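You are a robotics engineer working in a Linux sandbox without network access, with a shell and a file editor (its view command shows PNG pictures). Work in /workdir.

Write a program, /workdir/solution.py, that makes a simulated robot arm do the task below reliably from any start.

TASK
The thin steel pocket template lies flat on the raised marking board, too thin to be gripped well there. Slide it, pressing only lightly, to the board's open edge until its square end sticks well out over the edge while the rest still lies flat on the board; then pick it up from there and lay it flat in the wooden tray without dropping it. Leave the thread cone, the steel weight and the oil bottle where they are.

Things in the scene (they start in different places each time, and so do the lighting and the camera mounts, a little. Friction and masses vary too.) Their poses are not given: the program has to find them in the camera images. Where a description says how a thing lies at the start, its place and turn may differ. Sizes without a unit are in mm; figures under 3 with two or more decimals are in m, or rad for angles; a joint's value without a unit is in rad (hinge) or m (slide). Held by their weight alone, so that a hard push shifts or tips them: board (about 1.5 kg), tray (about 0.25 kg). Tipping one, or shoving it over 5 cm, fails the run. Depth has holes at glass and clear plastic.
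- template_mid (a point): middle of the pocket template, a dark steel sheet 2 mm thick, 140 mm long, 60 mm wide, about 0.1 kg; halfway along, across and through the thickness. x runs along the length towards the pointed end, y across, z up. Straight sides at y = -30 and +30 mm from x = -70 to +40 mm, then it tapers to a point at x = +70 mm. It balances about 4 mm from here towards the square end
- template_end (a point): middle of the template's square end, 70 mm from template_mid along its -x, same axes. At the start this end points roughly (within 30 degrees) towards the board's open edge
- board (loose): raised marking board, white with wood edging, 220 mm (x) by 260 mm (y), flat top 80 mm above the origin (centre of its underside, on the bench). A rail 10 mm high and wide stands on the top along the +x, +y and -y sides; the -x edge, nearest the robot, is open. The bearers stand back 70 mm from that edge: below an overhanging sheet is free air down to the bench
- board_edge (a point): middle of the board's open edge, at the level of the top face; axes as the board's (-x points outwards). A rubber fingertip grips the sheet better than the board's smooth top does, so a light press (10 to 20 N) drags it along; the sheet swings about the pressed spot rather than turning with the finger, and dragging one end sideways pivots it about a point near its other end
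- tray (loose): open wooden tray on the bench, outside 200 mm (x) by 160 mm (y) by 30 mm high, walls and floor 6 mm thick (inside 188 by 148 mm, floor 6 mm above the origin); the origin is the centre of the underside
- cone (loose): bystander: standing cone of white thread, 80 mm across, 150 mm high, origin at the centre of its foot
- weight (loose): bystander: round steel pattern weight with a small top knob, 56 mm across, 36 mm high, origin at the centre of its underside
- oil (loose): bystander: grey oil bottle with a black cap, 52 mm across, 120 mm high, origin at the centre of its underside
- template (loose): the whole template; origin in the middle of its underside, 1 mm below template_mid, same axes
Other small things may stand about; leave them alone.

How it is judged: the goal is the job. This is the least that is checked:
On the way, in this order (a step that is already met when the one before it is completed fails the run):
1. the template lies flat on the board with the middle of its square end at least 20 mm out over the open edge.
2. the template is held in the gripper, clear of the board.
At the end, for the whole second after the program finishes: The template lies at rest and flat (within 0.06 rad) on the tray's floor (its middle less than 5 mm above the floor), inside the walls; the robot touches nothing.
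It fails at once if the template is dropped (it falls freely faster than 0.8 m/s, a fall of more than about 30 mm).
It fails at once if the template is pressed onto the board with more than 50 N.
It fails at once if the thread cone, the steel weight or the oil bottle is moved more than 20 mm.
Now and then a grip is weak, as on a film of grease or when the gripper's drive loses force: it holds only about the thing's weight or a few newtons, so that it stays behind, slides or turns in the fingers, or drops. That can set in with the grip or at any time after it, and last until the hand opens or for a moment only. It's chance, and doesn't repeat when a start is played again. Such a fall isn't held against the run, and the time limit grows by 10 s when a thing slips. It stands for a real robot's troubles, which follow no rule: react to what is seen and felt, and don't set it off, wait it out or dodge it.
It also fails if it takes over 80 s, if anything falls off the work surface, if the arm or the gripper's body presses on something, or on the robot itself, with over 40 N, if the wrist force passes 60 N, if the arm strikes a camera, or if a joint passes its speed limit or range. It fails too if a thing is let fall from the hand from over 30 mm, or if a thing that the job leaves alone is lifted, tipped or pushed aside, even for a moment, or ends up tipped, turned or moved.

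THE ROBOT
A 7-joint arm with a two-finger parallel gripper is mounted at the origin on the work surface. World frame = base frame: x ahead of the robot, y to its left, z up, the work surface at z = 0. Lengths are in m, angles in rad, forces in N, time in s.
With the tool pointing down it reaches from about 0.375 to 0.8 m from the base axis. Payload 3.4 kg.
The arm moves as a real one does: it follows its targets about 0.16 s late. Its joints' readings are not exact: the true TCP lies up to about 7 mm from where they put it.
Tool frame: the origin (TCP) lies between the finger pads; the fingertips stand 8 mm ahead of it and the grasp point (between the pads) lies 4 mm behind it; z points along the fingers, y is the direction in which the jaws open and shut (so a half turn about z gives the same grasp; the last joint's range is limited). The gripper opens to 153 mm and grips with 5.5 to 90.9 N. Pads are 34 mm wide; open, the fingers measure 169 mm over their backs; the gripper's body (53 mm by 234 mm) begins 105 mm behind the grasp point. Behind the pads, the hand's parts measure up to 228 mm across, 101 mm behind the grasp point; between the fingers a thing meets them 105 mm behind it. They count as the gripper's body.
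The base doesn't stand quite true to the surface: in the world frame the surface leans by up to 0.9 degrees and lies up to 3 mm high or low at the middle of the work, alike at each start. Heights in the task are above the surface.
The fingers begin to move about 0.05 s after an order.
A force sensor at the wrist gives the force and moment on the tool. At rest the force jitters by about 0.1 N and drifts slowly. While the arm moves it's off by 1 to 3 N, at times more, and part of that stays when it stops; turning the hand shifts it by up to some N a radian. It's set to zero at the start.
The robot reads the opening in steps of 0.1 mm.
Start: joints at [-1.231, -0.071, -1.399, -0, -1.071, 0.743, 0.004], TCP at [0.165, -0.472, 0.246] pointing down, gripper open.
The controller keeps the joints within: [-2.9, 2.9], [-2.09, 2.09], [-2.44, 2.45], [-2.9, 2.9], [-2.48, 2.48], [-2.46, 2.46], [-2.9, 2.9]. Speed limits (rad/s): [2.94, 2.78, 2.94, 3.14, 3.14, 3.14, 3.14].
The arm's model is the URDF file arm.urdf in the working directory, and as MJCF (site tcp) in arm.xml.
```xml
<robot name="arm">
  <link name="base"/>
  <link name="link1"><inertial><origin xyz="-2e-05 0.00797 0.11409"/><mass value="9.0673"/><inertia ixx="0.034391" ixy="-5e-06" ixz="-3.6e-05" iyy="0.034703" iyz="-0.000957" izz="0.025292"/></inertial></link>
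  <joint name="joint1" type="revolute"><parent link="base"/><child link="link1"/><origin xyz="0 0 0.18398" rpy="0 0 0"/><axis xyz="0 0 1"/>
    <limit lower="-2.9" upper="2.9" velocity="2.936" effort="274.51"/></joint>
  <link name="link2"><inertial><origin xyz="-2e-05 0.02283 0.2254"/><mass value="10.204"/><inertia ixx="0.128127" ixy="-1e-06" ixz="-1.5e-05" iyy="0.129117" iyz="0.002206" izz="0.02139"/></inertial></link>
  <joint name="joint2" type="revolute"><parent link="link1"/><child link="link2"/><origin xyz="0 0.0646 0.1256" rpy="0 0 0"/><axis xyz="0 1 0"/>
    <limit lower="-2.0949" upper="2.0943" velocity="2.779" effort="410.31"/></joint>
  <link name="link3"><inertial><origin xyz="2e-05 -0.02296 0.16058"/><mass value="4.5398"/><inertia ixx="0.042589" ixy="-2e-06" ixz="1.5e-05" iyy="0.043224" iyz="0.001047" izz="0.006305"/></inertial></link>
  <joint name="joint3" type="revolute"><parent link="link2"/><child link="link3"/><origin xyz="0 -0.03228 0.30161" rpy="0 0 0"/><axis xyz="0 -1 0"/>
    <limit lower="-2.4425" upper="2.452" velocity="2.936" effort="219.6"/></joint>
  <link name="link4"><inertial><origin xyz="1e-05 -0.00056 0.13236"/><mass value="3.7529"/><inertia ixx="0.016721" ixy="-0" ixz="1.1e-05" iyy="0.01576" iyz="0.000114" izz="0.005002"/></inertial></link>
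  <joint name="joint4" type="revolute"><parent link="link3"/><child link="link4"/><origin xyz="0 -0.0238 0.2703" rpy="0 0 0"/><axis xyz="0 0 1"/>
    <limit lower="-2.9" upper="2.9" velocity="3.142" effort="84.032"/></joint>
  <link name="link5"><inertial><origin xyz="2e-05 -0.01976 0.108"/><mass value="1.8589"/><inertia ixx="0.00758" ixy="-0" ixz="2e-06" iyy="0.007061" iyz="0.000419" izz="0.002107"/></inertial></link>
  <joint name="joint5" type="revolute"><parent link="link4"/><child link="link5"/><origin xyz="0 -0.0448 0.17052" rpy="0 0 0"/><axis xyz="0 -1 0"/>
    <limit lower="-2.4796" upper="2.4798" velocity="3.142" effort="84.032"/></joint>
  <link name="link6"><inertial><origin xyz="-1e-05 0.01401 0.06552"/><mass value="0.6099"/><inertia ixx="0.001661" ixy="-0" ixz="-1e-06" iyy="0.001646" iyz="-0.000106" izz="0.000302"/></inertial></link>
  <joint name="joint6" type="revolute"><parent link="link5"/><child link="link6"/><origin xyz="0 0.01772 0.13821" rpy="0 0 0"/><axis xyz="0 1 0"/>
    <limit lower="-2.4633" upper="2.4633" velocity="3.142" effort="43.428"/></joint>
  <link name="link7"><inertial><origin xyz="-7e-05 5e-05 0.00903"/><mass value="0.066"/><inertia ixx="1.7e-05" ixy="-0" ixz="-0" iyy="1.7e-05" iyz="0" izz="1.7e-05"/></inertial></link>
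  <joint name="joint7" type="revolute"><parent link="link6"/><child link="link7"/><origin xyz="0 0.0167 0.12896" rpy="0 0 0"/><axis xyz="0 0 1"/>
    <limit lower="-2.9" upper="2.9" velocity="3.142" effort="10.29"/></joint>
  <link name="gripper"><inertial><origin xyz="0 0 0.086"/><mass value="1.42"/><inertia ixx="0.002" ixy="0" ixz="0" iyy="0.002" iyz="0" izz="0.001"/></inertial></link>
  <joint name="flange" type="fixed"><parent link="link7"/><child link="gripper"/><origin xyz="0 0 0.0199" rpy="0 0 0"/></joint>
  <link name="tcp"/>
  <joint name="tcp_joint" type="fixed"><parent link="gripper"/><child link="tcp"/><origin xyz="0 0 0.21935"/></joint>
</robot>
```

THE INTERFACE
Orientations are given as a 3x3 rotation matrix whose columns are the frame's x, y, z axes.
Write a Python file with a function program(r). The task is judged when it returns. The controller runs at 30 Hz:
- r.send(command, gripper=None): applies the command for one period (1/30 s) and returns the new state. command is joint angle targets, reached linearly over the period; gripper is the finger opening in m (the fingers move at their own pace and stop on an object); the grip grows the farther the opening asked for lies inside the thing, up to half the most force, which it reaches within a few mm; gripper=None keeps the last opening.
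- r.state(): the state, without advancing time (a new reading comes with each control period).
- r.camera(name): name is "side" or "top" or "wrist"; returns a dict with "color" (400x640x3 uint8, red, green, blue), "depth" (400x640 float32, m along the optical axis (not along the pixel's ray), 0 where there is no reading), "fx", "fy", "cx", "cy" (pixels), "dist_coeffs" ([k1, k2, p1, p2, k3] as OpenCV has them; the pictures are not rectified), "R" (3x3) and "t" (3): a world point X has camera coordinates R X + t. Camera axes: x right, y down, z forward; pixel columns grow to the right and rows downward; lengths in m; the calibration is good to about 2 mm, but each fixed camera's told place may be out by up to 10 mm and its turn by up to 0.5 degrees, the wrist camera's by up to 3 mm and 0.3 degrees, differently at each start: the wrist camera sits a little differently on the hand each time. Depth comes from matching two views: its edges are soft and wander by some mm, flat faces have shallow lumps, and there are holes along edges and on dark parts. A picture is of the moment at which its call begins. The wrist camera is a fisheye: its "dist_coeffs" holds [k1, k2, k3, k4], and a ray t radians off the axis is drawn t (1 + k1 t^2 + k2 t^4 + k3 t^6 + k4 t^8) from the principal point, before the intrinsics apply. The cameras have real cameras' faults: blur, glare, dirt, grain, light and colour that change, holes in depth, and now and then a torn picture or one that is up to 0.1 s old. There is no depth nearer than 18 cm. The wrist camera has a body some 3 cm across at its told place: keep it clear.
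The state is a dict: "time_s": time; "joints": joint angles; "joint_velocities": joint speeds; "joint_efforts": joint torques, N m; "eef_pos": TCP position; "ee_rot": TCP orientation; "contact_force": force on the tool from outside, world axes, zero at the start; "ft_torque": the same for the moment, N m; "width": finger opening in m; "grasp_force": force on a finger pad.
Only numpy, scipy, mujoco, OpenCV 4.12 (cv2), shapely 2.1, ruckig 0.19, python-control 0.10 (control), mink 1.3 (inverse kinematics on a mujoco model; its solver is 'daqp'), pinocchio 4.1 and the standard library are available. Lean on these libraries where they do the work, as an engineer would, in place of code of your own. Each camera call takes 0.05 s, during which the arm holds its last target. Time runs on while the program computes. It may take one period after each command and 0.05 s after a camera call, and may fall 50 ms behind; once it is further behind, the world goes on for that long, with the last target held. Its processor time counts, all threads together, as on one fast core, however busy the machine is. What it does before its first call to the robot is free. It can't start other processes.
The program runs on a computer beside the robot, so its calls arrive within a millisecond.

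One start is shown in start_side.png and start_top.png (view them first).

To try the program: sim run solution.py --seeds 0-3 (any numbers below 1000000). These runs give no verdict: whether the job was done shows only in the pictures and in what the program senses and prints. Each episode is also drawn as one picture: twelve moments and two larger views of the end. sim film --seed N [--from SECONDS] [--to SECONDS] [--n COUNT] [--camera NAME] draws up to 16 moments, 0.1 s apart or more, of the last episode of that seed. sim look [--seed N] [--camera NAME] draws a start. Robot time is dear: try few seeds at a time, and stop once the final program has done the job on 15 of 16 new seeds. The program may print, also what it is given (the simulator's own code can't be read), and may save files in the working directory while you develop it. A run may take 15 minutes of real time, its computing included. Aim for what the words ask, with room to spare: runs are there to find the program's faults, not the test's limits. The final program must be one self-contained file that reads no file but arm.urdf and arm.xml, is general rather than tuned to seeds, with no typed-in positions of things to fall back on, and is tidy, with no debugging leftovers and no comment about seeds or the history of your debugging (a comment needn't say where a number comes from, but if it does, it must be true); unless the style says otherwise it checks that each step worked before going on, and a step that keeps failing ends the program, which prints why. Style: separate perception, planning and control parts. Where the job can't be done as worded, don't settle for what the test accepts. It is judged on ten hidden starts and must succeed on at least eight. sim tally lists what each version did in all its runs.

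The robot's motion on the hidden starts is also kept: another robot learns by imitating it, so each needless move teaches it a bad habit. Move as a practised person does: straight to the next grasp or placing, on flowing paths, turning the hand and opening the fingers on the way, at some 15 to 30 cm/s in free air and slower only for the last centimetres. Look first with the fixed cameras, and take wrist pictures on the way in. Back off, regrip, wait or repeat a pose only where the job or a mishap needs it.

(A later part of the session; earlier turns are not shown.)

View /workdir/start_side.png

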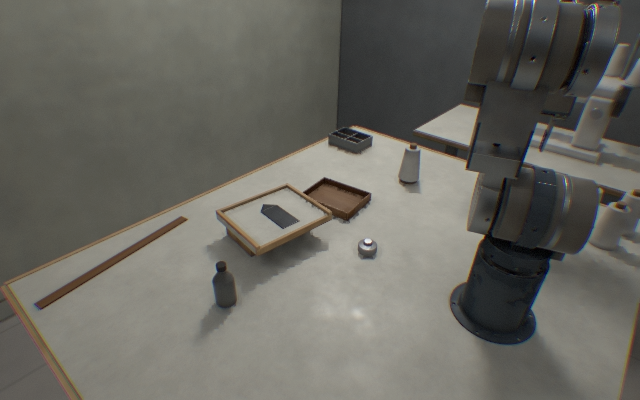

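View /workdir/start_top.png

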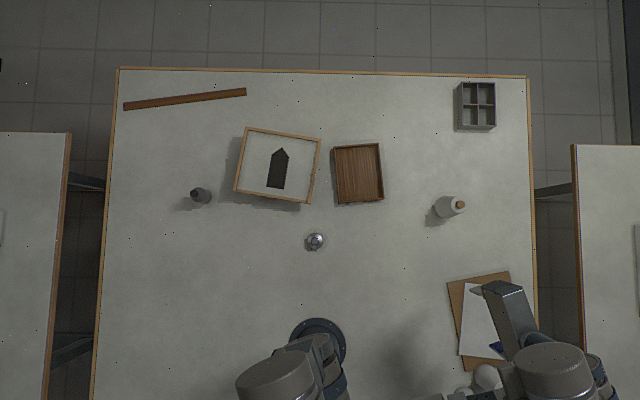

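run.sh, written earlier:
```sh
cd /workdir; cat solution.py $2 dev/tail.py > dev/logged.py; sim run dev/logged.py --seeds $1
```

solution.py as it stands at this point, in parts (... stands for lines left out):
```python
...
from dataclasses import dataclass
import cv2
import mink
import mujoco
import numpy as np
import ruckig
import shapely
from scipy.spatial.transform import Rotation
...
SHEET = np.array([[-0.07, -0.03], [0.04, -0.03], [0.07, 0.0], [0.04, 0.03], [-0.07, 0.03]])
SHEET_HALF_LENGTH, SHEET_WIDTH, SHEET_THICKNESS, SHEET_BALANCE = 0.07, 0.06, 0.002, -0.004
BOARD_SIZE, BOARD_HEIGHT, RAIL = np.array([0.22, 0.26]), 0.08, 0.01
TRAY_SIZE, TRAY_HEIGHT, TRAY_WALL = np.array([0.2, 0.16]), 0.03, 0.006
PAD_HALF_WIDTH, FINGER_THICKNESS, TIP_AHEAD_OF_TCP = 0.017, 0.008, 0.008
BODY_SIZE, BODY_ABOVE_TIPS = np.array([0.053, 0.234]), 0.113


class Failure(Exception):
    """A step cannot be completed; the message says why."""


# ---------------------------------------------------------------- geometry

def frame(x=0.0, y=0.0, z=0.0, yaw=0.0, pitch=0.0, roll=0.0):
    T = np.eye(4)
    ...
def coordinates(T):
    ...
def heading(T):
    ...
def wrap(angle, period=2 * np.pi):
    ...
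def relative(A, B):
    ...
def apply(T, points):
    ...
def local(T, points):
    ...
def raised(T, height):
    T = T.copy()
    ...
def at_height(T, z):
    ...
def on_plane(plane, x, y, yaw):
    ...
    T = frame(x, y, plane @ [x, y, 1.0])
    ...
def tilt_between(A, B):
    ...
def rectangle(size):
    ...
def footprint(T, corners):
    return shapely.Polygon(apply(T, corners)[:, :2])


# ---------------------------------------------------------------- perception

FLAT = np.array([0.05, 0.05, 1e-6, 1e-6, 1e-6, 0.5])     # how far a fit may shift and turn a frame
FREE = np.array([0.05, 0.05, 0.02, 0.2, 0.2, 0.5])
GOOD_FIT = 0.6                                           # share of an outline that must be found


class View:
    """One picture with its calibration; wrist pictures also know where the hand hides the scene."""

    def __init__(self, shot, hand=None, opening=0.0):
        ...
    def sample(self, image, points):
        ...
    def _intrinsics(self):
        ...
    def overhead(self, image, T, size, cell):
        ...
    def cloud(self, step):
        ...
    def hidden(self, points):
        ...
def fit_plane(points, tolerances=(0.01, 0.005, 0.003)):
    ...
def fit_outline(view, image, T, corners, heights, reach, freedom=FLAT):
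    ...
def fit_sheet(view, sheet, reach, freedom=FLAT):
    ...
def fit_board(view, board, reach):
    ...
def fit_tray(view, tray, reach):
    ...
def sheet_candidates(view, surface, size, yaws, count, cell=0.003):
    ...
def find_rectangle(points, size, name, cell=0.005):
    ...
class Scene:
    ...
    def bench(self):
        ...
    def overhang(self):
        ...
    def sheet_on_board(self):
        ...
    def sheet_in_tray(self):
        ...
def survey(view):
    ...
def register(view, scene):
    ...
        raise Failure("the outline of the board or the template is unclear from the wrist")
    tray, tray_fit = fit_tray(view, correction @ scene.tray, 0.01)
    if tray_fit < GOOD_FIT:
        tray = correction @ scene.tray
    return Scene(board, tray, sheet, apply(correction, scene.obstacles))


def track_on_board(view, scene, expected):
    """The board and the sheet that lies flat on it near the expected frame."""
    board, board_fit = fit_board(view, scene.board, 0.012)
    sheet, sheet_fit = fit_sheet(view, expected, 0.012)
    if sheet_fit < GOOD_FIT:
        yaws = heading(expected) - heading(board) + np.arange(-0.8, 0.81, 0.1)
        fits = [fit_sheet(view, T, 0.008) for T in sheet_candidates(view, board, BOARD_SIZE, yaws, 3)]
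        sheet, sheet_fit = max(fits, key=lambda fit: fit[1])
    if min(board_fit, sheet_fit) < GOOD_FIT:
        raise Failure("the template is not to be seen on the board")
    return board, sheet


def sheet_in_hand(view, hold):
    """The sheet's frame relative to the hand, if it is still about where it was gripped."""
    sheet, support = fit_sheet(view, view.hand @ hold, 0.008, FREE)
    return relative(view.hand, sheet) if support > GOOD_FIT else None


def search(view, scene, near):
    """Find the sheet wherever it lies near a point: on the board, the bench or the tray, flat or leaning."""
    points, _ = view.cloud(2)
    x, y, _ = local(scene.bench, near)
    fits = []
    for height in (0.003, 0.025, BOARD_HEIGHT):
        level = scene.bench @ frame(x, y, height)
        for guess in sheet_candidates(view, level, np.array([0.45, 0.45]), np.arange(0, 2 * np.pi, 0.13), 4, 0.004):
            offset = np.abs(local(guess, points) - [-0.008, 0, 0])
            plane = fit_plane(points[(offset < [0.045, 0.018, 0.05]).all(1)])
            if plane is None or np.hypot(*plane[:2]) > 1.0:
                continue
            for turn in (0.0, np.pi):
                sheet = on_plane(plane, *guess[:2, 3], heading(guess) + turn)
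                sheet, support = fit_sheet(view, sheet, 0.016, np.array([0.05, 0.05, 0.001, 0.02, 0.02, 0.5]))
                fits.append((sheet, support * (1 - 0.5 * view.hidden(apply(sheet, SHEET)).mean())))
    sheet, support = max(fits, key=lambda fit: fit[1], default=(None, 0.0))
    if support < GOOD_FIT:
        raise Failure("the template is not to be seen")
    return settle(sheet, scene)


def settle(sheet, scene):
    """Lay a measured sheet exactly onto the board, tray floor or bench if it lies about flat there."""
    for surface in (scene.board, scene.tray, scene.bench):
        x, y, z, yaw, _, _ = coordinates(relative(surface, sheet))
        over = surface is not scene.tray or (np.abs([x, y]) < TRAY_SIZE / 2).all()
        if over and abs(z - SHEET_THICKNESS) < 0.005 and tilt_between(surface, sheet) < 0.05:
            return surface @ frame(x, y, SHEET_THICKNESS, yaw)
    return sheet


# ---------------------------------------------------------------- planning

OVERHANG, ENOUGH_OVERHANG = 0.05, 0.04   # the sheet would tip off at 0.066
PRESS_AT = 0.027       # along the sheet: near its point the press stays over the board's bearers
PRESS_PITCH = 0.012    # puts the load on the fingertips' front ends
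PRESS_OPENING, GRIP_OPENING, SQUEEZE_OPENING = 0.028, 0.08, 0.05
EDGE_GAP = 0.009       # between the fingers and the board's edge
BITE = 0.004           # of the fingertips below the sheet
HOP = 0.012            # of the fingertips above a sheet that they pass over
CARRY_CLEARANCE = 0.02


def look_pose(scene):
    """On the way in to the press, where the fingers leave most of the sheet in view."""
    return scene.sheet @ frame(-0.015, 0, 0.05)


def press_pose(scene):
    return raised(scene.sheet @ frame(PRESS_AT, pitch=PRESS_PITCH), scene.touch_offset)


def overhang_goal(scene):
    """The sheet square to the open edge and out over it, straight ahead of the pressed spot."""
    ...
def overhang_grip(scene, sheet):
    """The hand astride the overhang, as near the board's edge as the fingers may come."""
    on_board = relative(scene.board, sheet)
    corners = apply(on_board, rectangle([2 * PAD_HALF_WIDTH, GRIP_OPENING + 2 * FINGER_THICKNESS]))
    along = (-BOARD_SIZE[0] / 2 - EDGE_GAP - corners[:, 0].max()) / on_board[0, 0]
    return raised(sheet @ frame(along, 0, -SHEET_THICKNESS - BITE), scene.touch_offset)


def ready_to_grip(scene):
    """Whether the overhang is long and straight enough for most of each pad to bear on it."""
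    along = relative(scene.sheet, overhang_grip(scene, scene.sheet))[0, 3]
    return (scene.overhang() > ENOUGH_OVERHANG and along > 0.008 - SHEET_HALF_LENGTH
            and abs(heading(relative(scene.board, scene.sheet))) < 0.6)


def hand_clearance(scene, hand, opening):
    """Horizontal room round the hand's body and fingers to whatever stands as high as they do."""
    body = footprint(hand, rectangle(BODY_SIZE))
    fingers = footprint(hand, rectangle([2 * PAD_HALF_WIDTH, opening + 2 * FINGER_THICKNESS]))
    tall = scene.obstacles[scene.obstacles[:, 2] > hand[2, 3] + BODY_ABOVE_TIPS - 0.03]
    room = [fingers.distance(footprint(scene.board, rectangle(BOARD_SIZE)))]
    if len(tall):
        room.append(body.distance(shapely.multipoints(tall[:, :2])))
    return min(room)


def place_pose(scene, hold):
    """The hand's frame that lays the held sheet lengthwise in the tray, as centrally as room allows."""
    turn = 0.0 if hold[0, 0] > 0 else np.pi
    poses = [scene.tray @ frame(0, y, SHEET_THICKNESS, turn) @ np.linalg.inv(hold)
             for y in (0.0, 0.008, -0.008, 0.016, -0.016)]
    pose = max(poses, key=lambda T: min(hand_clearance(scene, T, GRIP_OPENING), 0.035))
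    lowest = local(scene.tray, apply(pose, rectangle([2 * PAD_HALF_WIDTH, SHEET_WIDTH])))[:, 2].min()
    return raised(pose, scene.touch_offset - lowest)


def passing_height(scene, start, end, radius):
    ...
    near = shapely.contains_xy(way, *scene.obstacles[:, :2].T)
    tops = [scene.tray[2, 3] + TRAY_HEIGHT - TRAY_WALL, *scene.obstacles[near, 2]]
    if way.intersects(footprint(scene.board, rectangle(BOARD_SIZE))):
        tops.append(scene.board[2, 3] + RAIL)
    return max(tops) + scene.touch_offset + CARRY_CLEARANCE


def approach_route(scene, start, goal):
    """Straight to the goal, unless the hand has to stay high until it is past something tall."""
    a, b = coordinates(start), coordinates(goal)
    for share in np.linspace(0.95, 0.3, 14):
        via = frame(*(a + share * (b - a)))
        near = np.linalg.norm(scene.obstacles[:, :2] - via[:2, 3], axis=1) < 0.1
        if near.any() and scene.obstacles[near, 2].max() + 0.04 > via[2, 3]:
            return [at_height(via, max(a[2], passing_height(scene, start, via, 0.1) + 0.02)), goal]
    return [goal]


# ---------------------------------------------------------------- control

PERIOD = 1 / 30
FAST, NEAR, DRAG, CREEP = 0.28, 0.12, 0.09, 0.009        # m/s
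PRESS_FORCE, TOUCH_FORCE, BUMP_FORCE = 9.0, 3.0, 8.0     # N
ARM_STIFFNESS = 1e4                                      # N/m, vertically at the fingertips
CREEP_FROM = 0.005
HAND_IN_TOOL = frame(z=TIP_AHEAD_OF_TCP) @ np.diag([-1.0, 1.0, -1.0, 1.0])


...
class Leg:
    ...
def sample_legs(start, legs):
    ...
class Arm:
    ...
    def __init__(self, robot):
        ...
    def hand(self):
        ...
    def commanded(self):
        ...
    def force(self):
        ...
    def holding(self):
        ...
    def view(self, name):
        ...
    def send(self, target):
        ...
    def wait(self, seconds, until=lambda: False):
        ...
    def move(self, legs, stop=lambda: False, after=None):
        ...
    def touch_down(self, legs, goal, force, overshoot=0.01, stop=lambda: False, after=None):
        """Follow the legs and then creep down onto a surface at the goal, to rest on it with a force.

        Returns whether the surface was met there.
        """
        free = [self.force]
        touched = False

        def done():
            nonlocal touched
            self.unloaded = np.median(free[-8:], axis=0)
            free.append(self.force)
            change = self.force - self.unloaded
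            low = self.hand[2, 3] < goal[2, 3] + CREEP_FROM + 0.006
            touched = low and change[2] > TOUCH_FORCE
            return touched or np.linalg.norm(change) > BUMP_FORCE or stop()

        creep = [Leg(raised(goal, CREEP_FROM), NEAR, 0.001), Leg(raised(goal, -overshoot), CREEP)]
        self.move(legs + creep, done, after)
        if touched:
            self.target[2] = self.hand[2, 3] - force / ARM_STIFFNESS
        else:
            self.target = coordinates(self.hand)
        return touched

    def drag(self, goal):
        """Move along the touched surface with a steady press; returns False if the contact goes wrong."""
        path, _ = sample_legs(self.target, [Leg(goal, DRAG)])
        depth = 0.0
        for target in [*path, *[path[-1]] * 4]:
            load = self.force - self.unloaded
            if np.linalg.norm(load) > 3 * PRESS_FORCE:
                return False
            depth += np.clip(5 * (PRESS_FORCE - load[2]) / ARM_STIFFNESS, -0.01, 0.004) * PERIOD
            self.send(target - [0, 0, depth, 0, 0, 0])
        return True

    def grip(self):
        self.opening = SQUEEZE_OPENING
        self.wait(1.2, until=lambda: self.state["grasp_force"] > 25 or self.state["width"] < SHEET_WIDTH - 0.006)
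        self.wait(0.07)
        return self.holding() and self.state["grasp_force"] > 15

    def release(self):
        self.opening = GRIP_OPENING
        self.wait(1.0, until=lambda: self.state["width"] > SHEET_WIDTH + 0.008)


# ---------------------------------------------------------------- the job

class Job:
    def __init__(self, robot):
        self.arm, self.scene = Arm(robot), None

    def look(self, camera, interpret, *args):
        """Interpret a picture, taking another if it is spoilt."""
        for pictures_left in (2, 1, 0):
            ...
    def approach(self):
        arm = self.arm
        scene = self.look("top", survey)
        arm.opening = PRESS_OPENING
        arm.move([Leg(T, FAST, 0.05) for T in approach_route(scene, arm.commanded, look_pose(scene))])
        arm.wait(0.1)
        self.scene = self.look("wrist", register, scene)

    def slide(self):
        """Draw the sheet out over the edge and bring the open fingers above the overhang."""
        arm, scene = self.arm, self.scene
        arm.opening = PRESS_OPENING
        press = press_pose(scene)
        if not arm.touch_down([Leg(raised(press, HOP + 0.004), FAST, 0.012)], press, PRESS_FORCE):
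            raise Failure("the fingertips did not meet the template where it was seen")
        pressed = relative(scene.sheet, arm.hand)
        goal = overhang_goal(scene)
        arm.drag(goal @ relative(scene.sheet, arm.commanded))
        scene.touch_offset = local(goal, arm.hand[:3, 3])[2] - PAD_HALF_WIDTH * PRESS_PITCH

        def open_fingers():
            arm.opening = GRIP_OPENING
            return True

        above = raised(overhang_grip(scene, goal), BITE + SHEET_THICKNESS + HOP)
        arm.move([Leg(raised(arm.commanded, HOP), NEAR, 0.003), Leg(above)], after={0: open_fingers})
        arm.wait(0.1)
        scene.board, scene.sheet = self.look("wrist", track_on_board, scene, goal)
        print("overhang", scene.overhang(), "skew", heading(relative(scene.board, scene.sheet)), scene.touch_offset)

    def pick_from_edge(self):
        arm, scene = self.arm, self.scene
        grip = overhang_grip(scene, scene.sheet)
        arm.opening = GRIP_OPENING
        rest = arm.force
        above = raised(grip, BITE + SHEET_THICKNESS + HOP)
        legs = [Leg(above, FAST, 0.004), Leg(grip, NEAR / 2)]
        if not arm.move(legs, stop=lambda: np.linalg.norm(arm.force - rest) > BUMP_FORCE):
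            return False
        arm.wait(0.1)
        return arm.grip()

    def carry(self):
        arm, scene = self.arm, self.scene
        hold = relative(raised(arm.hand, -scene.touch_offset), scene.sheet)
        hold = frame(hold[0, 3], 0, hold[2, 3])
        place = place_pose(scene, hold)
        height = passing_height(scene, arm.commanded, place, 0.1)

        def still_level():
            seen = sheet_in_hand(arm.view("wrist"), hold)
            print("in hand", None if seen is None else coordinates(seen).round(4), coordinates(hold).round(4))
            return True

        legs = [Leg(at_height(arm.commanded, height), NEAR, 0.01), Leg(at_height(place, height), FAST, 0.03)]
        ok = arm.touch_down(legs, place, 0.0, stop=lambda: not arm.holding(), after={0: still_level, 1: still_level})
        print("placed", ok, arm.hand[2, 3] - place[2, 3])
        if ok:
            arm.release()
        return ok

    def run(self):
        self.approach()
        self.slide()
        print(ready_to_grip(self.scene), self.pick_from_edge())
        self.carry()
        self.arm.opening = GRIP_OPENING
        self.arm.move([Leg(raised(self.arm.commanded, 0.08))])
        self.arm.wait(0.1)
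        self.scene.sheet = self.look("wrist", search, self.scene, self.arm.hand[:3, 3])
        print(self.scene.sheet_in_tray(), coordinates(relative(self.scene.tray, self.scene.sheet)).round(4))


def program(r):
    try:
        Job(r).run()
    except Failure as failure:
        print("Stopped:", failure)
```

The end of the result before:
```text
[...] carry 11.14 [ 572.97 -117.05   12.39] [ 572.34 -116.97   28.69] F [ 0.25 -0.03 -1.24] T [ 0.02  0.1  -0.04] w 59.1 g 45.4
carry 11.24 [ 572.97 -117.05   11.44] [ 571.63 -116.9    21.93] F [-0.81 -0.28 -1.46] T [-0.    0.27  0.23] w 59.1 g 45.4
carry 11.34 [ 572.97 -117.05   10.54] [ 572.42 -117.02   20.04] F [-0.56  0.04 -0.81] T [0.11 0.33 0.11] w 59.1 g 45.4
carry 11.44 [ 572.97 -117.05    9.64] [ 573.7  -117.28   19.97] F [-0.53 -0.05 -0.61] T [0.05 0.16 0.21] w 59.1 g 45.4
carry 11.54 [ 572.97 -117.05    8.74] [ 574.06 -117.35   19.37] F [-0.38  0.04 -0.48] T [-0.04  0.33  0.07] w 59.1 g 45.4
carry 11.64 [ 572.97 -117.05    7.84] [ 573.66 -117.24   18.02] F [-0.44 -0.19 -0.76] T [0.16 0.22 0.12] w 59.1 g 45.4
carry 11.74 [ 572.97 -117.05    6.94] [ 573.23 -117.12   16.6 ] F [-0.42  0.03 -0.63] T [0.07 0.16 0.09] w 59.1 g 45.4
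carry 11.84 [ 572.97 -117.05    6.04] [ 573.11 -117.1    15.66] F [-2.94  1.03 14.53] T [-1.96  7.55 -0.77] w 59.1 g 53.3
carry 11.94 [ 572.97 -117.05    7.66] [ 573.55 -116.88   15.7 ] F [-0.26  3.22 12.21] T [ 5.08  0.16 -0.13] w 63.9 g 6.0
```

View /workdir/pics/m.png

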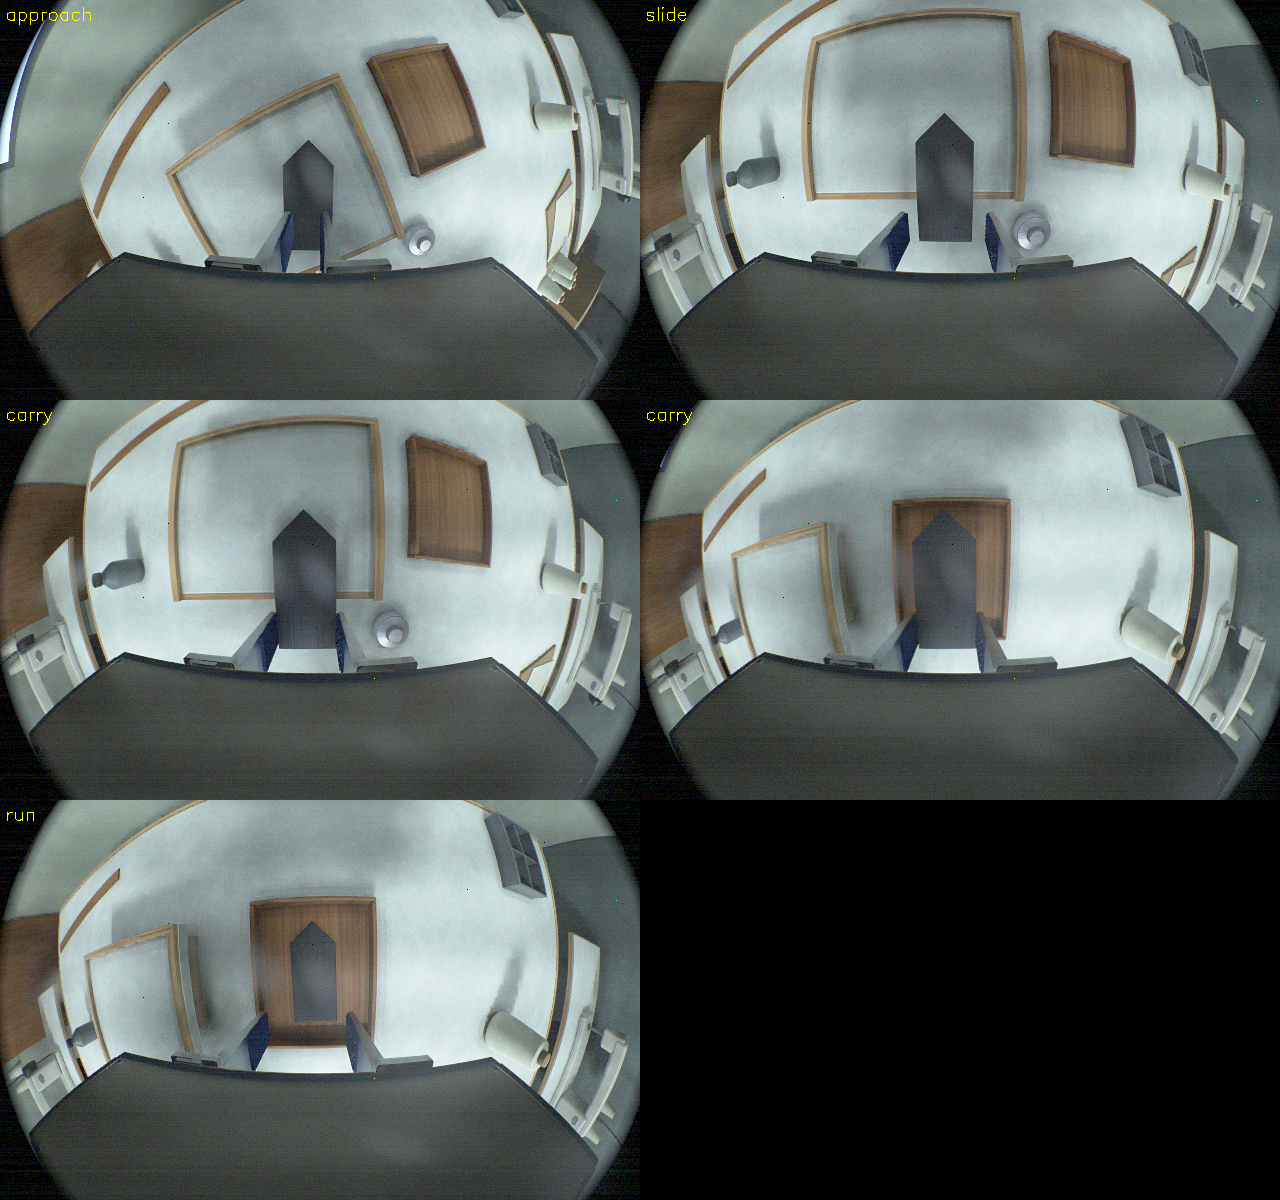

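```bash
cd /workdir; python - <<'E'
s=open('solution.py').read()
def rep(a,b):
    global s
    assert s.count(a)==1,a
    s=s.replace(a,b)
def between(a,b,new):
    global s
    i=s.index(a);j=s.index(b,i) if b else len(s);s=s[:i]+new+s[j:]

rep('''    """A step cannot be completed; the message says why."""''','''    """A step did not work; the message says why."""''')
between("def track_on_board","def search",'''def track_on_board(view, scene, expected):
    """The board, and the sheet that lies flat on it near the expected frame."""
    board, board_fit = fit_board(view, scene.board, 0.012)
    sheet, sheet_fit = fit_sheet(view, expected, 0.012)
    if min(board_fit, sheet_fit) < SURE_FIT:
        raise Failure("the template is not where it was slid to")
    return board, sheet


def track_in_tray(view, scene):
    """The tray, and the sheet that lies flat on its floor."""
    tray, tray_fit = fit_tray(view, scene.tray, 0.015)
    sheet, sheet_fit = fit_sheet(view, scene.sheet, 0.012)
    if sheet_fit < SURE_FIT:
        raise Failure("the template is not where it was laid")
    return tray if tray_fit > GOOD_FIT else scene.tray, sheet


def track_in_hand(view, hold, droops):
    """The sheet's frame relative to the hand, trying the given turns about the line of the jaws."""
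    pivot = frame(z=hold[2, 3])
    guesses = [view.hand @ pivot @ frame(pitch=droop) @ relative(pivot, hold) for droop in droops]
    sheet, support = max((fit_sheet(view, T, 0.01, FREE) for T in guesses), key=lambda fit: fit[1])
    if support < SURE_FIT:
        raise Failure("the template is not to be seen between the fingers")
    return relative(view.hand, sheet)


''')
rep('''GOOD_FIT = 0.6                                           # share of an outline that must be found''',
'''GOOD_FIT, SURE_FIT = 0.6, 0.75                           # shares of an outline that must be found''')
between("def search","def settle",'''def search(view, scene, near):
    """Find the sheet wherever it lies near a point: on the board, the bench or the tray, flat or leaning."""
    points, _ = view.cloud(2)
    x, y, _ = local(scene.bench, near)
    yaws, freedom = np.arange(0, 2 * np.pi, 0.13), np.array([0.05, 0.05, 0.001, 0.02, 0.02, 0.5])
    fits = []
    for height in (0.005, BOARD_HEIGHT / 2, BOARD_HEIGHT):
        for guess in sheet_candidates(view, scene.bench @ frame(x, y, height), np.array([0.45, 0.45]), yaws, 4, 0.004):
            # Depth is taken along the rays through the guess, which need not be at the right height.
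            rays, eye = local(guess, points) - local(guess, view.position), local(guess, view.position)
            crossing = eye[:2] - rays[:, :2] * eye[2] / rays[:, 2:]
            patch = points[(np.abs(crossing - [-0.008, 0]) < [0.045, 0.018]).all(1) & ~view.hidden(points)]
            plane = fit_plane(patch)
            if plane is None or np.hypot(*plane[:2]) > 1.2:
                continue
            for turn in (0.0, np.pi):
                sheet = on_plane(plane, *np.median(patch[:, :2], axis=0), heading(guess) + turn)
                sheet, support = fit_sheet(view, sheet, 0.025, freedom)
                fits.append((sheet, support * (1 - 0.5 * view.hidden(apply(sheet, SHEET)).mean())))
    sheet, support = max(fits, key=lambda fit: fit[1], default=(None, 0.0))
    if support < GOOD_FIT:
        raise Failure("the template is not to be seen")
    return settle(sheet, scene)


''')
between("def ready_to_grip","def hand_clearance",'''def skew(scene):
    return abs(heading(relative(scene.board, scene.sheet)))


def ready_to_grip(scene):
    """Whether the overhang is long and straight enough for most of each pad to bear on it."""
    if not scene.sheet_on_board() or scene.overhang() < ENOUGH_OVERHANG or skew(scene) > 0.6:
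        return False
    return relative(scene.sheet, overhang_grip(scene, scene.sheet))[0, 3] > 0.008 - SHEET_HALF_LENGTH


def ground_height(scene, points, margin=0.004):
    """Height of the highest known thing at, or within a margin of, each point."""
    on_board, on_tray = local(scene.board, points), local(scene.tray, points)
    height = np.zeros(len(points))
    in_tray = (TRAY_SIZE / 2 - np.abs(on_tray[:, :2])).min(1)
    height[in_tray > -margin] = TRAY_HEIGHT
    height[in_tray > TRAY_WALL + margin] = TRAY_WALL
    over_board = (BOARD_SIZE / 2 - np.abs(on_board[:, :2])).min(1) > -margin
    to_rail = np.minimum(BOARD_SIZE[0] / 2 - on_board[:, 0], BOARD_SIZE[1] / 2 - np.abs(on_board[:, 1]))
    height[over_board] = BOARD_HEIGHT + RAIL * (to_rail[over_board] < RAIL + margin)
    height += points[:, 2] - on_board[:, 2] - BOARD_HEIGHT
    near = np.linalg.norm(points[:, None, :2] - scene.obstacles[:, :2], axis=2) < 0.008 + margin
    return np.maximum(height, np.where(near, scene.obstacles[:, 2], -1.0).max(1, initial=-1.0))


def fallen_grip(scene):
    """The hand astride a fallen sheet, where the fingertips get lowest, and near its balance point."""
    sheet = scene.sheet
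    tips = np.array([[x, side * y, -SHEET_THICKNESS] for x in np.linspace(-1, 1, 7) * PAD_HALF_WIDTH
                     for y in np.linspace(SHEET_WIDTH / 2, TIGHT_OPENING / 2 + FINGER_THICKNESS, 4) for side in (-1, 1)])
    options = []
    for along in np.arange(-0.064, 0.03, 0.004):
        points = apply(sheet @ frame(along), tips)
        room = min((points[:, 2] - ground_height(scene, points)).min(), BITE)
        options.append((room - 0.05 * abs(along - SHEET_BALANCE), room, along))
    _, room, along = max(options)
    if room < -0.004:
        raise Failure("there is no room for the fingers beside the fallen template")
    turn = np.pi * (abs(wrap(heading(sheet) - np.arctan2(sheet[1, 3], sheet[0, 3]))) > np.pi / 2)
    return raised(sheet @ frame(along, 0, -SHEET_THICKNESS - max(room, 0.0), turn), scene.touch_offset)


''')
rep("PRESS_OPENING, GRIP_OPENING, SQUEEZE_OPENING = 0.028, 0.08, 0.05",
"PRESS_OPENING, GRIP_OPENING, TIGHT_OPENING = 0.028, 0.08, 0.074\nSQUEEZE_OPENING, PIVOT_OPENING = 0.05, 0.0594   # a firm grip, and one in which the sheet can turn")
rep('''def press_pose(scene):''','''def search_pose(scene, near, yaw):
    """High enough to see all round a point, with the camera above it."""
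    pose = frame(*near[:2], scene.board[2, 3] + 0.07, yaw) @ frame(-0.05)
    return at_height(pose, max(pose[2, 3], passing_height(scene, pose, pose, 0.08)))


def press_pose(scene):''')
rep('''def approach_route''','''def lift_route(scene, start, end):
    """Up to a height at which the sheet clears everything, first drawing it out if it is under the board."""
    route = [start]
    board = footprint(scene.board, rectangle(BOARD_SIZE))
    if local(scene.board, start[:3, 3])[2] < -0.02:
        nearest, hand = np.array(shapely.shortest_line(board, shapely.Point(start[:2, 3])).coords)
        outward = (hand - nearest) / max(np.linalg.norm(hand - nearest), 1e-6)
        for distance in np.arange(0, 0.15, 0.01):
            shift = frame(*(outward * distance))
            if footprint(shift @ scene.sheet, SHEET).distance(board) > 0.008:
                route += [raised(shift @ start, 0.004)] if distance else []
                break
    hanging = start[2, 3] - apply(scene.sheet, SHEET)[:, 2].min()
    height = passing_height(scene, route[-1], end, 0.1) + max(hanging, 0.0)
    return route[1:] + [at_height(route[-1], max(height, start[2, 3] + CARRY_CLEARANCE))]


def laying_arc(place, hold, droop):
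    """Hand frames that bring a drooping sheet level by pivoting it on its lower end, which stays put."""
    reach = hold[0, 3] + np.copysign(SHEET_HALF_LENGTH, droop)
    return [place @ frame(reach * (1 - np.cos(angle)), 0, reach * np.sin(angle))
            for angle in np.linspace(droop, 0, 2 + int(abs(droop) / 0.25))[:-1]]


def approach_route''')
rep('''creep = [Leg(raised(goal, CREEP_FROM), NEAR, 0.001), Leg(raised(goal, -overshoot), CREEP)]
        self.move(legs + creep, done, after)''','''creep = [Leg(goal @ frame(z=CREEP_FROM), DESCENT, 0.001), Leg(goal @ frame(z=-overshoot), CREEP)]
        self.move(legs + creep, done, after)''')
rep("FAST, NEAR, DRAG, CREEP = 0.28, 0.12, 0.09, 0.009        # m/s","FAST, DESCENT, NEAR, SLOW, CREEP = 0.28, 0.17, 0.1, 0.05, 0.008   # m/s")
rep("Leg(goal, DRAG)","Leg(goal, NEAR)")
rep('''            self.target[2] = self.hand[2, 3] - force / ARM_STIFFNESS
        else:
            self.target = coordinates(self.hand)
        return touched
''','''            self.target[2] = self.hand[2, 3] - force / ARM_STIFFNESS
        else:
            self.target = coordinates(self.hand)
        return touched

    def unload(self):
        """Ease off a touched surface until the fingertips can slide over it."""
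        self.target[2] += 0.0003
        self.wait(0.4, until=lambda: self.force[2] - self.unloaded[2] < TOUCH_FORCE)

    def guard(self):
        """A stop condition for move() that is met when the hand bumps into something."""
        rest = self.force
        return lambda: np.linalg.norm(self.force - rest) > BUMP_FORCE
''')
between("    def slide(self):",None,'''    def slide(self):
        """Draw the sheet out over the edge and bring the open fingers above the overhang."""
        arm, scene = self.arm, self.scene
        arm.opening = PRESS_OPENING
        press = press_pose(scene)
        if not arm.touch_down([Leg(raised(press, HOP + 0.004), FAST, 0.012)], press, PRESS_FORCE):
            raise Failure("the fingertips did not meet the template where it was seen")
        goal = overhang_goal(scene)
        if not arm.drag(goal @ relative(scene.sheet, arm.commanded)):
            raise Failure("the template caught on something while it was slid")
        scene.sheet = goal
        scene.touch_offset = local(goal, arm.hand[:3, 3])[2] - PAD_HALF_WIDTH * PRESS_PITCH

        def open_fingers():
            arm.opening = GRIP_OPENING
            return True

        above = raised(overhang_grip(scene, goal), BITE + SHEET_THICKNESS + HOP)
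        arm.move([Leg(raised(arm.commanded, HOP), NEAR, 0.003), Leg(above)], after={0: open_fingers})
        arm.wait(0.1)
        scene.board, scene.sheet = self.look("wrist", track_on_board, scene, goal)
        print(f"The square end is {1000 * scene.overhang():.0f} mm out over the edge, {skew(scene):.2f} rad askew.")

    def pick_from_edge(self):
        arm = self.arm
        grip = overhang_grip(self.scene, self.scene.sheet)
        arm.opening = GRIP_OPENING
        if not arm.move([Leg(raised(grip, BITE + SHEET_THICKNESS + HOP), FAST, 0.004), Leg(grip, SLOW)], arm.guard()):
            raise Failure("the fingers bumped into something beside the overhang")
        arm.wait(0.1)
        arm.grip()

    def pick_fallen(self):
        arm = self.arm
        grip = fallen_grip(self.scene)
        arm.opening = TIGHT_OPENING
        above = grip @ frame(z=0.03)
        over = at_height(above, max(above[2, 3], passing_height(self.scene, arm.commanded, above, 0.06)))
        if arm.touch_down([Leg(over, FAST, 0.01), Leg(above, DESCENT, 0.01)], grip, 0.0, overshoot=0.003):
            arm.unload()
        if local(grip, arm.hand[:3, 3])[2] > 0.005:
            raise Failure("the fingers did not get down beside the fallen template")
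        arm.grip()

    def carry(self):
        """Take the gripped sheet to the tray and lay it on the floor, watching that it stays level."""
        arm, scene = self.arm, self.scene
        picked_at = arm.commanded
        hold = level_hold(relative(raised(arm.hand, -scene.touch_offset), scene.sheet))

        def looks_level():
            try:
                return abs(droop_of(track_in_hand(arm.view("wrist"), hold, [0.0]))) < MOST_DROOP
            except Failure:
                return False

        for watch in (looks_level, None):
            place = place_pose(scene, hold)
            route = lift_route(scene, arm.commanded, place) if watch else [arm.commanded]
            legs = [Leg(T, NEAR, 0.01) for T in route] + [Leg(at_height(place, route[-1][2, 3]), FAST, 0.03)]
            checks = {len(legs) - 2: watch, len(legs) - 1: watch} if watch else None
            if arm.touch_down(legs, place, 0.0, stop=lambda: not arm.holding(), after=checks):
                break
            arm.wait(0.2)
            if not arm.holding():
                scene.sheet = arm.hand @ hold
                raise Failure("the template slipped out of the fingers")
            scene.sheet = arm.hand @ hold
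            seen = self.look("wrist", track_in_hand, hold, np.arange(-1.6, 1.61, 0.13))
            if abs(droop_of(seen)) > MOST_DROOP:
                print(f"The template has turned by {droop_of(seen):.2f} rad in the fingers.")
                if np.linalg.norm(arm.hand[:2, 3] - picked_at[:2, 3]) < 0.03:
                    self.put_back(picked_at)
                    raise Failure("the template was put back for a new grip")
                hold = level_hold(seen)
                self.lay_drooping(hold, droop_of(seen))
                break
        else:
            raise Failure("the fingertips did not meet the tray's floor")
        arm.unload()
        arm.release()
        scene.sheet = scene.tray @ frame(*local(scene.tray, (arm.hand @ hold)[:3, 3])[:2], SHEET_THICKNESS,
                                         heading(relative(scene.tray, arm.hand @ hold)))
        arm.move([Leg(raised(arm.commanded, 0.07))])
        arm.wait(0.1)
        scene.tray, scene.sheet = self.look("wrist", track_in_tray, scene)

    def put_back(self, picked_at):
        arm = self.arm
        arm.opening = PIVOT_OPENING
        arm.move([Leg(at_height(picked_at, arm.target[2]), NEAR, 0.005), Leg(picked_at, SLOW)], arm.guard())
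        arm.wait(0.15)
        arm.release()

    def lay_drooping(self, hold, droop):
        """Stand the sheet's lower end on the tray's floor and let it turn level in a light grip."""
        arm = self.arm
        place = place_pose(self.scene, hold)
        first, *arc = laying_arc(place, hold, droop)
        height = max(arm.target[2], first[2, 3] + TRAY_HEIGHT + 0.005)
        arm.move([Leg(at_height(arm.commanded, height), NEAR, 0.005), Leg(at_height(first, height), DESCENT, 0.005),
                  Leg(raised(first, 0.003), NEAR)], arm.guard())
        arm.opening = PIVOT_OPENING
        legs = [Leg(T, SLOW, 0.005) for T in [*arc, raised(place, 2 * CREEP_FROM)]]
        if not arm.touch_down(legs, place, 0.0):
            raise Failure("the turned template could not be laid down level")

    def find_again(self):
        """After a mishap: rise, open the fingers and see where the sheet, the board and the tray are."""
        arm, scene = self.arm, self.scene
        if arm.holding():
            self.set_down()
        near, yaw = scene.sheet[:3, 3], arm.target[3]
        for shift in ((0, 0), (-0.1, 0), (0, 0.12), (0, -0.12)):
            pose = search_pose(scene, near + [*shift, 0], yaw)
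            arm.move([Leg(at_height(arm.commanded, max(pose[2, 3], arm.target[2])), DESCENT, 0.02), Leg(pose)],
                     after={0: lambda: arm.open(GRIP_OPENING)})
            arm.wait(0.25)
            try:
                scene.board, scene.tray = self.look("wrist", track_fixtures, scene)
                scene.sheet = self.look("wrist", search, scene, near + [*shift, 0])
                return
            except Failure as failure:
                reason = failure
        raise reason

    def set_down(self):
        """Lower whatever is in the fingers until it meets something, and let go."""
        arm = self.arm
        tips = apply(arm.hand, rectangle([2 * PAD_HALF_WIDTH, GRIP_OPENING]))
        floor = ground_height(self.scene, tips).max() + self.scene.touch_offset + 0.002
        if arm.target[2] > floor:
            arm.move([Leg(at_height(arm.commanded, floor), SLOW / 2)], arm.guard())
            arm.target = coordinates(arm.hand)
        arm.release()

    def run(self):
        self.approach()
        scene, reason = self.scene, "the template would not stay far enough out over the edge"
        for _ in range(MOST_STEPS):
            try:
                if ready_to_grip(scene):
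                    self.pick_from_edge()
                    self.carry()
                elif scene.sheet_on_board() and skew(scene) < 1.0:
                    self.slide()
                else:
                    self.pick_fallen()
                    self.carry()
            except Failure as failure:
                reason = str(failure)
                print(f"Looking again, as {reason}.")
                self.find_again()
            if scene.sheet_in_tray():
                print("The template lies flat in the tray.")
                return
            if self.arm.state["time_s"] > LAST_START:
                break
        raise Failure(f"too many attempts; at the last, {reason}")


def program(r):
    try:
        Job(r).run()
    except Failure as failure:
        print(f"Stopped: {failure}.")
''')
rep('''        def open_fingers():
            arm.opening = GRIP_OPENING
            return True

''','')
rep("after={0: open_fingers})","after={0: lambda: arm.open(GRIP_OPENING)})")
between("    def grip(self):","    def release",'''    def open(self, opening):
        """Order an opening without waiting for it; as a check in move(), it always passes."""
        self.opening = opening
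        return True

    def grip(self):
        self.opening = SQUEEZE_OPENING
        self.wait(1.0, until=lambda: self.state["grasp_force"] > 25 or self.state["width"] < SHEET_WIDTH - 0.006)
        self.wait(0.07)
        if not self.holding():
            raise Failure("the fingers closed without gripping the template")

''')
rep('''def track_in_hand(''','''def track_fixtures(view, scene):
    """The board and the tray, each left as it was known if it is not clearly seen."""
    fits = fit_board(view, scene.board, 0.015), fit_tray(view, scene.tray, 0.03)
    return [T if support > GOOD_FIT else known for (T, support), known in zip(fits, (scene.board, scene.tray))]


def track_in_hand(''')
rep('''def place_pose(''','''def droop_of(hold):
    """How far a held sheet has turned about the line of the jaws; positive with its forward end down."""
    return np.arctan2(hold[0, 2], hold[2, 2])


def level_hold(hold):
    """Where a held sheet would be if it were centred between the pads and level."""
    along = local(hold, np.array([0, 0, BITE + SHEET_THICKNESS]))[0]
    height = np.clip(apply(hold, [along, 0.0])[2], SHEET_THICKNESS, 0.02)
    return frame(z=height, yaw=0.0 if hold[1, 1] > 0 else np.pi) @ frame(-along)


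def place_pose(''')
rep("CARRY_CLEARANCE = 0.02\n","CARRY_CLEARANCE = 0.02\nMOST_DROOP = 0.07      # rad, of a sheet that still counts as level in the fingers\n")
rep("class Job:","MOST_STEPS, LAST_START = 10, 65.0   # no step is begun after this many, or after this time\n\n\nclass Job:")
rep("""    lowest = local(scene.tray, apply(pose, rectangle([2 * PAD_HALF_WIDTH, SHEET_WIDTH])))[:, 2].min()
    return raised(pose, scene.touch_offset - lowest)""","""    return raised(pose, scene.touch_offset - local(scene.tray, pose[:3, 3])[2])""")
open('solution.py','w').write(s)
E
bash dev/run.sh 0-5
```

```text
seed 0: ran (17.31 s, 0.38 s of it while the program computed)
  peaks (forces smoothed over 0.04 s; joint_speed as a share of its limit): {'wrist_N': 14.21, 'joint_speed': 0.25}
  printed:
    Looking again, as the template is not where it was slid to.
    The template lies flat in the tray.
    log 7d5fc0
seed 1: ran (13.87 s, 0.07 s of it while the program computed)
  peaks (forces smoothed over 0.04 s; joint_speed as a share of its limit): {'wrist_N': 15.45, 'joint_speed': 0.22}
  printed:
    The square end is 48 mm out over the edge, 0.00 rad askew.
    The template lies flat in the tray.
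    log 6a78e9
seed 2: ran (15.13 s, 0.07 s of it while the program computed)
  peaks (forces smoothed over 0.04 s; joint_speed as a share of its limit): {'wrist_N': 14.44, 'joint_speed': 0.24}
  printed:
    The square end is 48 mm out over the edge, 0.00 rad askew.
    The template lies flat in the tray.
    log 373ff8
seed 3: ran (13.71 s, 0.07 s of it while the program computed)
  peaks (forces smoothed over 0.04 s; joint_speed as a share of its limit): {'wrist_N': 14.89, 'joint_speed': 0.25}
  printed:
    The square end is 48 mm out over the edge, 0.00 rad askew.
    The template lies flat in the tray.
    log 3cb871
seed 4: ran (18.64 s, 0.28 s of it while the program computed)
  peaks (forces smoothed over 0.04 s; joint_speed as a share of its limit): {'wrist_N': 13.67, 'joint_speed': 0.24}
  printed:
    The square end is 49 mm out over the edge, 0.01 rad askew.
    Looking again, as the template slipped out of the fingers.
    The template lies flat in the tray.
    log 371c7e
seed 5: ran (15.45 s, 0.28 s of it while the program computed)
  peaks (forces smoothed over 0.04 s; joint_speed as a share of its limit): {'wrist_N': 14.1, 'joint_speed': 0.2}
  printed:
    Looking again, as the template is not where it was slid to.
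    The template lies flat in the tray.
    log 14d8c0
seed 0 drawn, picture: /workdir/pics/film_18_0.png
seed 1 drawn, picture: /workdir/pics/film_18_1.png
seed 2 drawn, picture: /workdir/pics/film_18_2.png
seed 3 drawn, picture: /workdir/pics/film_18_3.png
seed 4 drawn, picture: /workdir/pics/film_18_4.png
seed 5 drawn, picture: /workdir/pics/film_18_5.png
6 run
```

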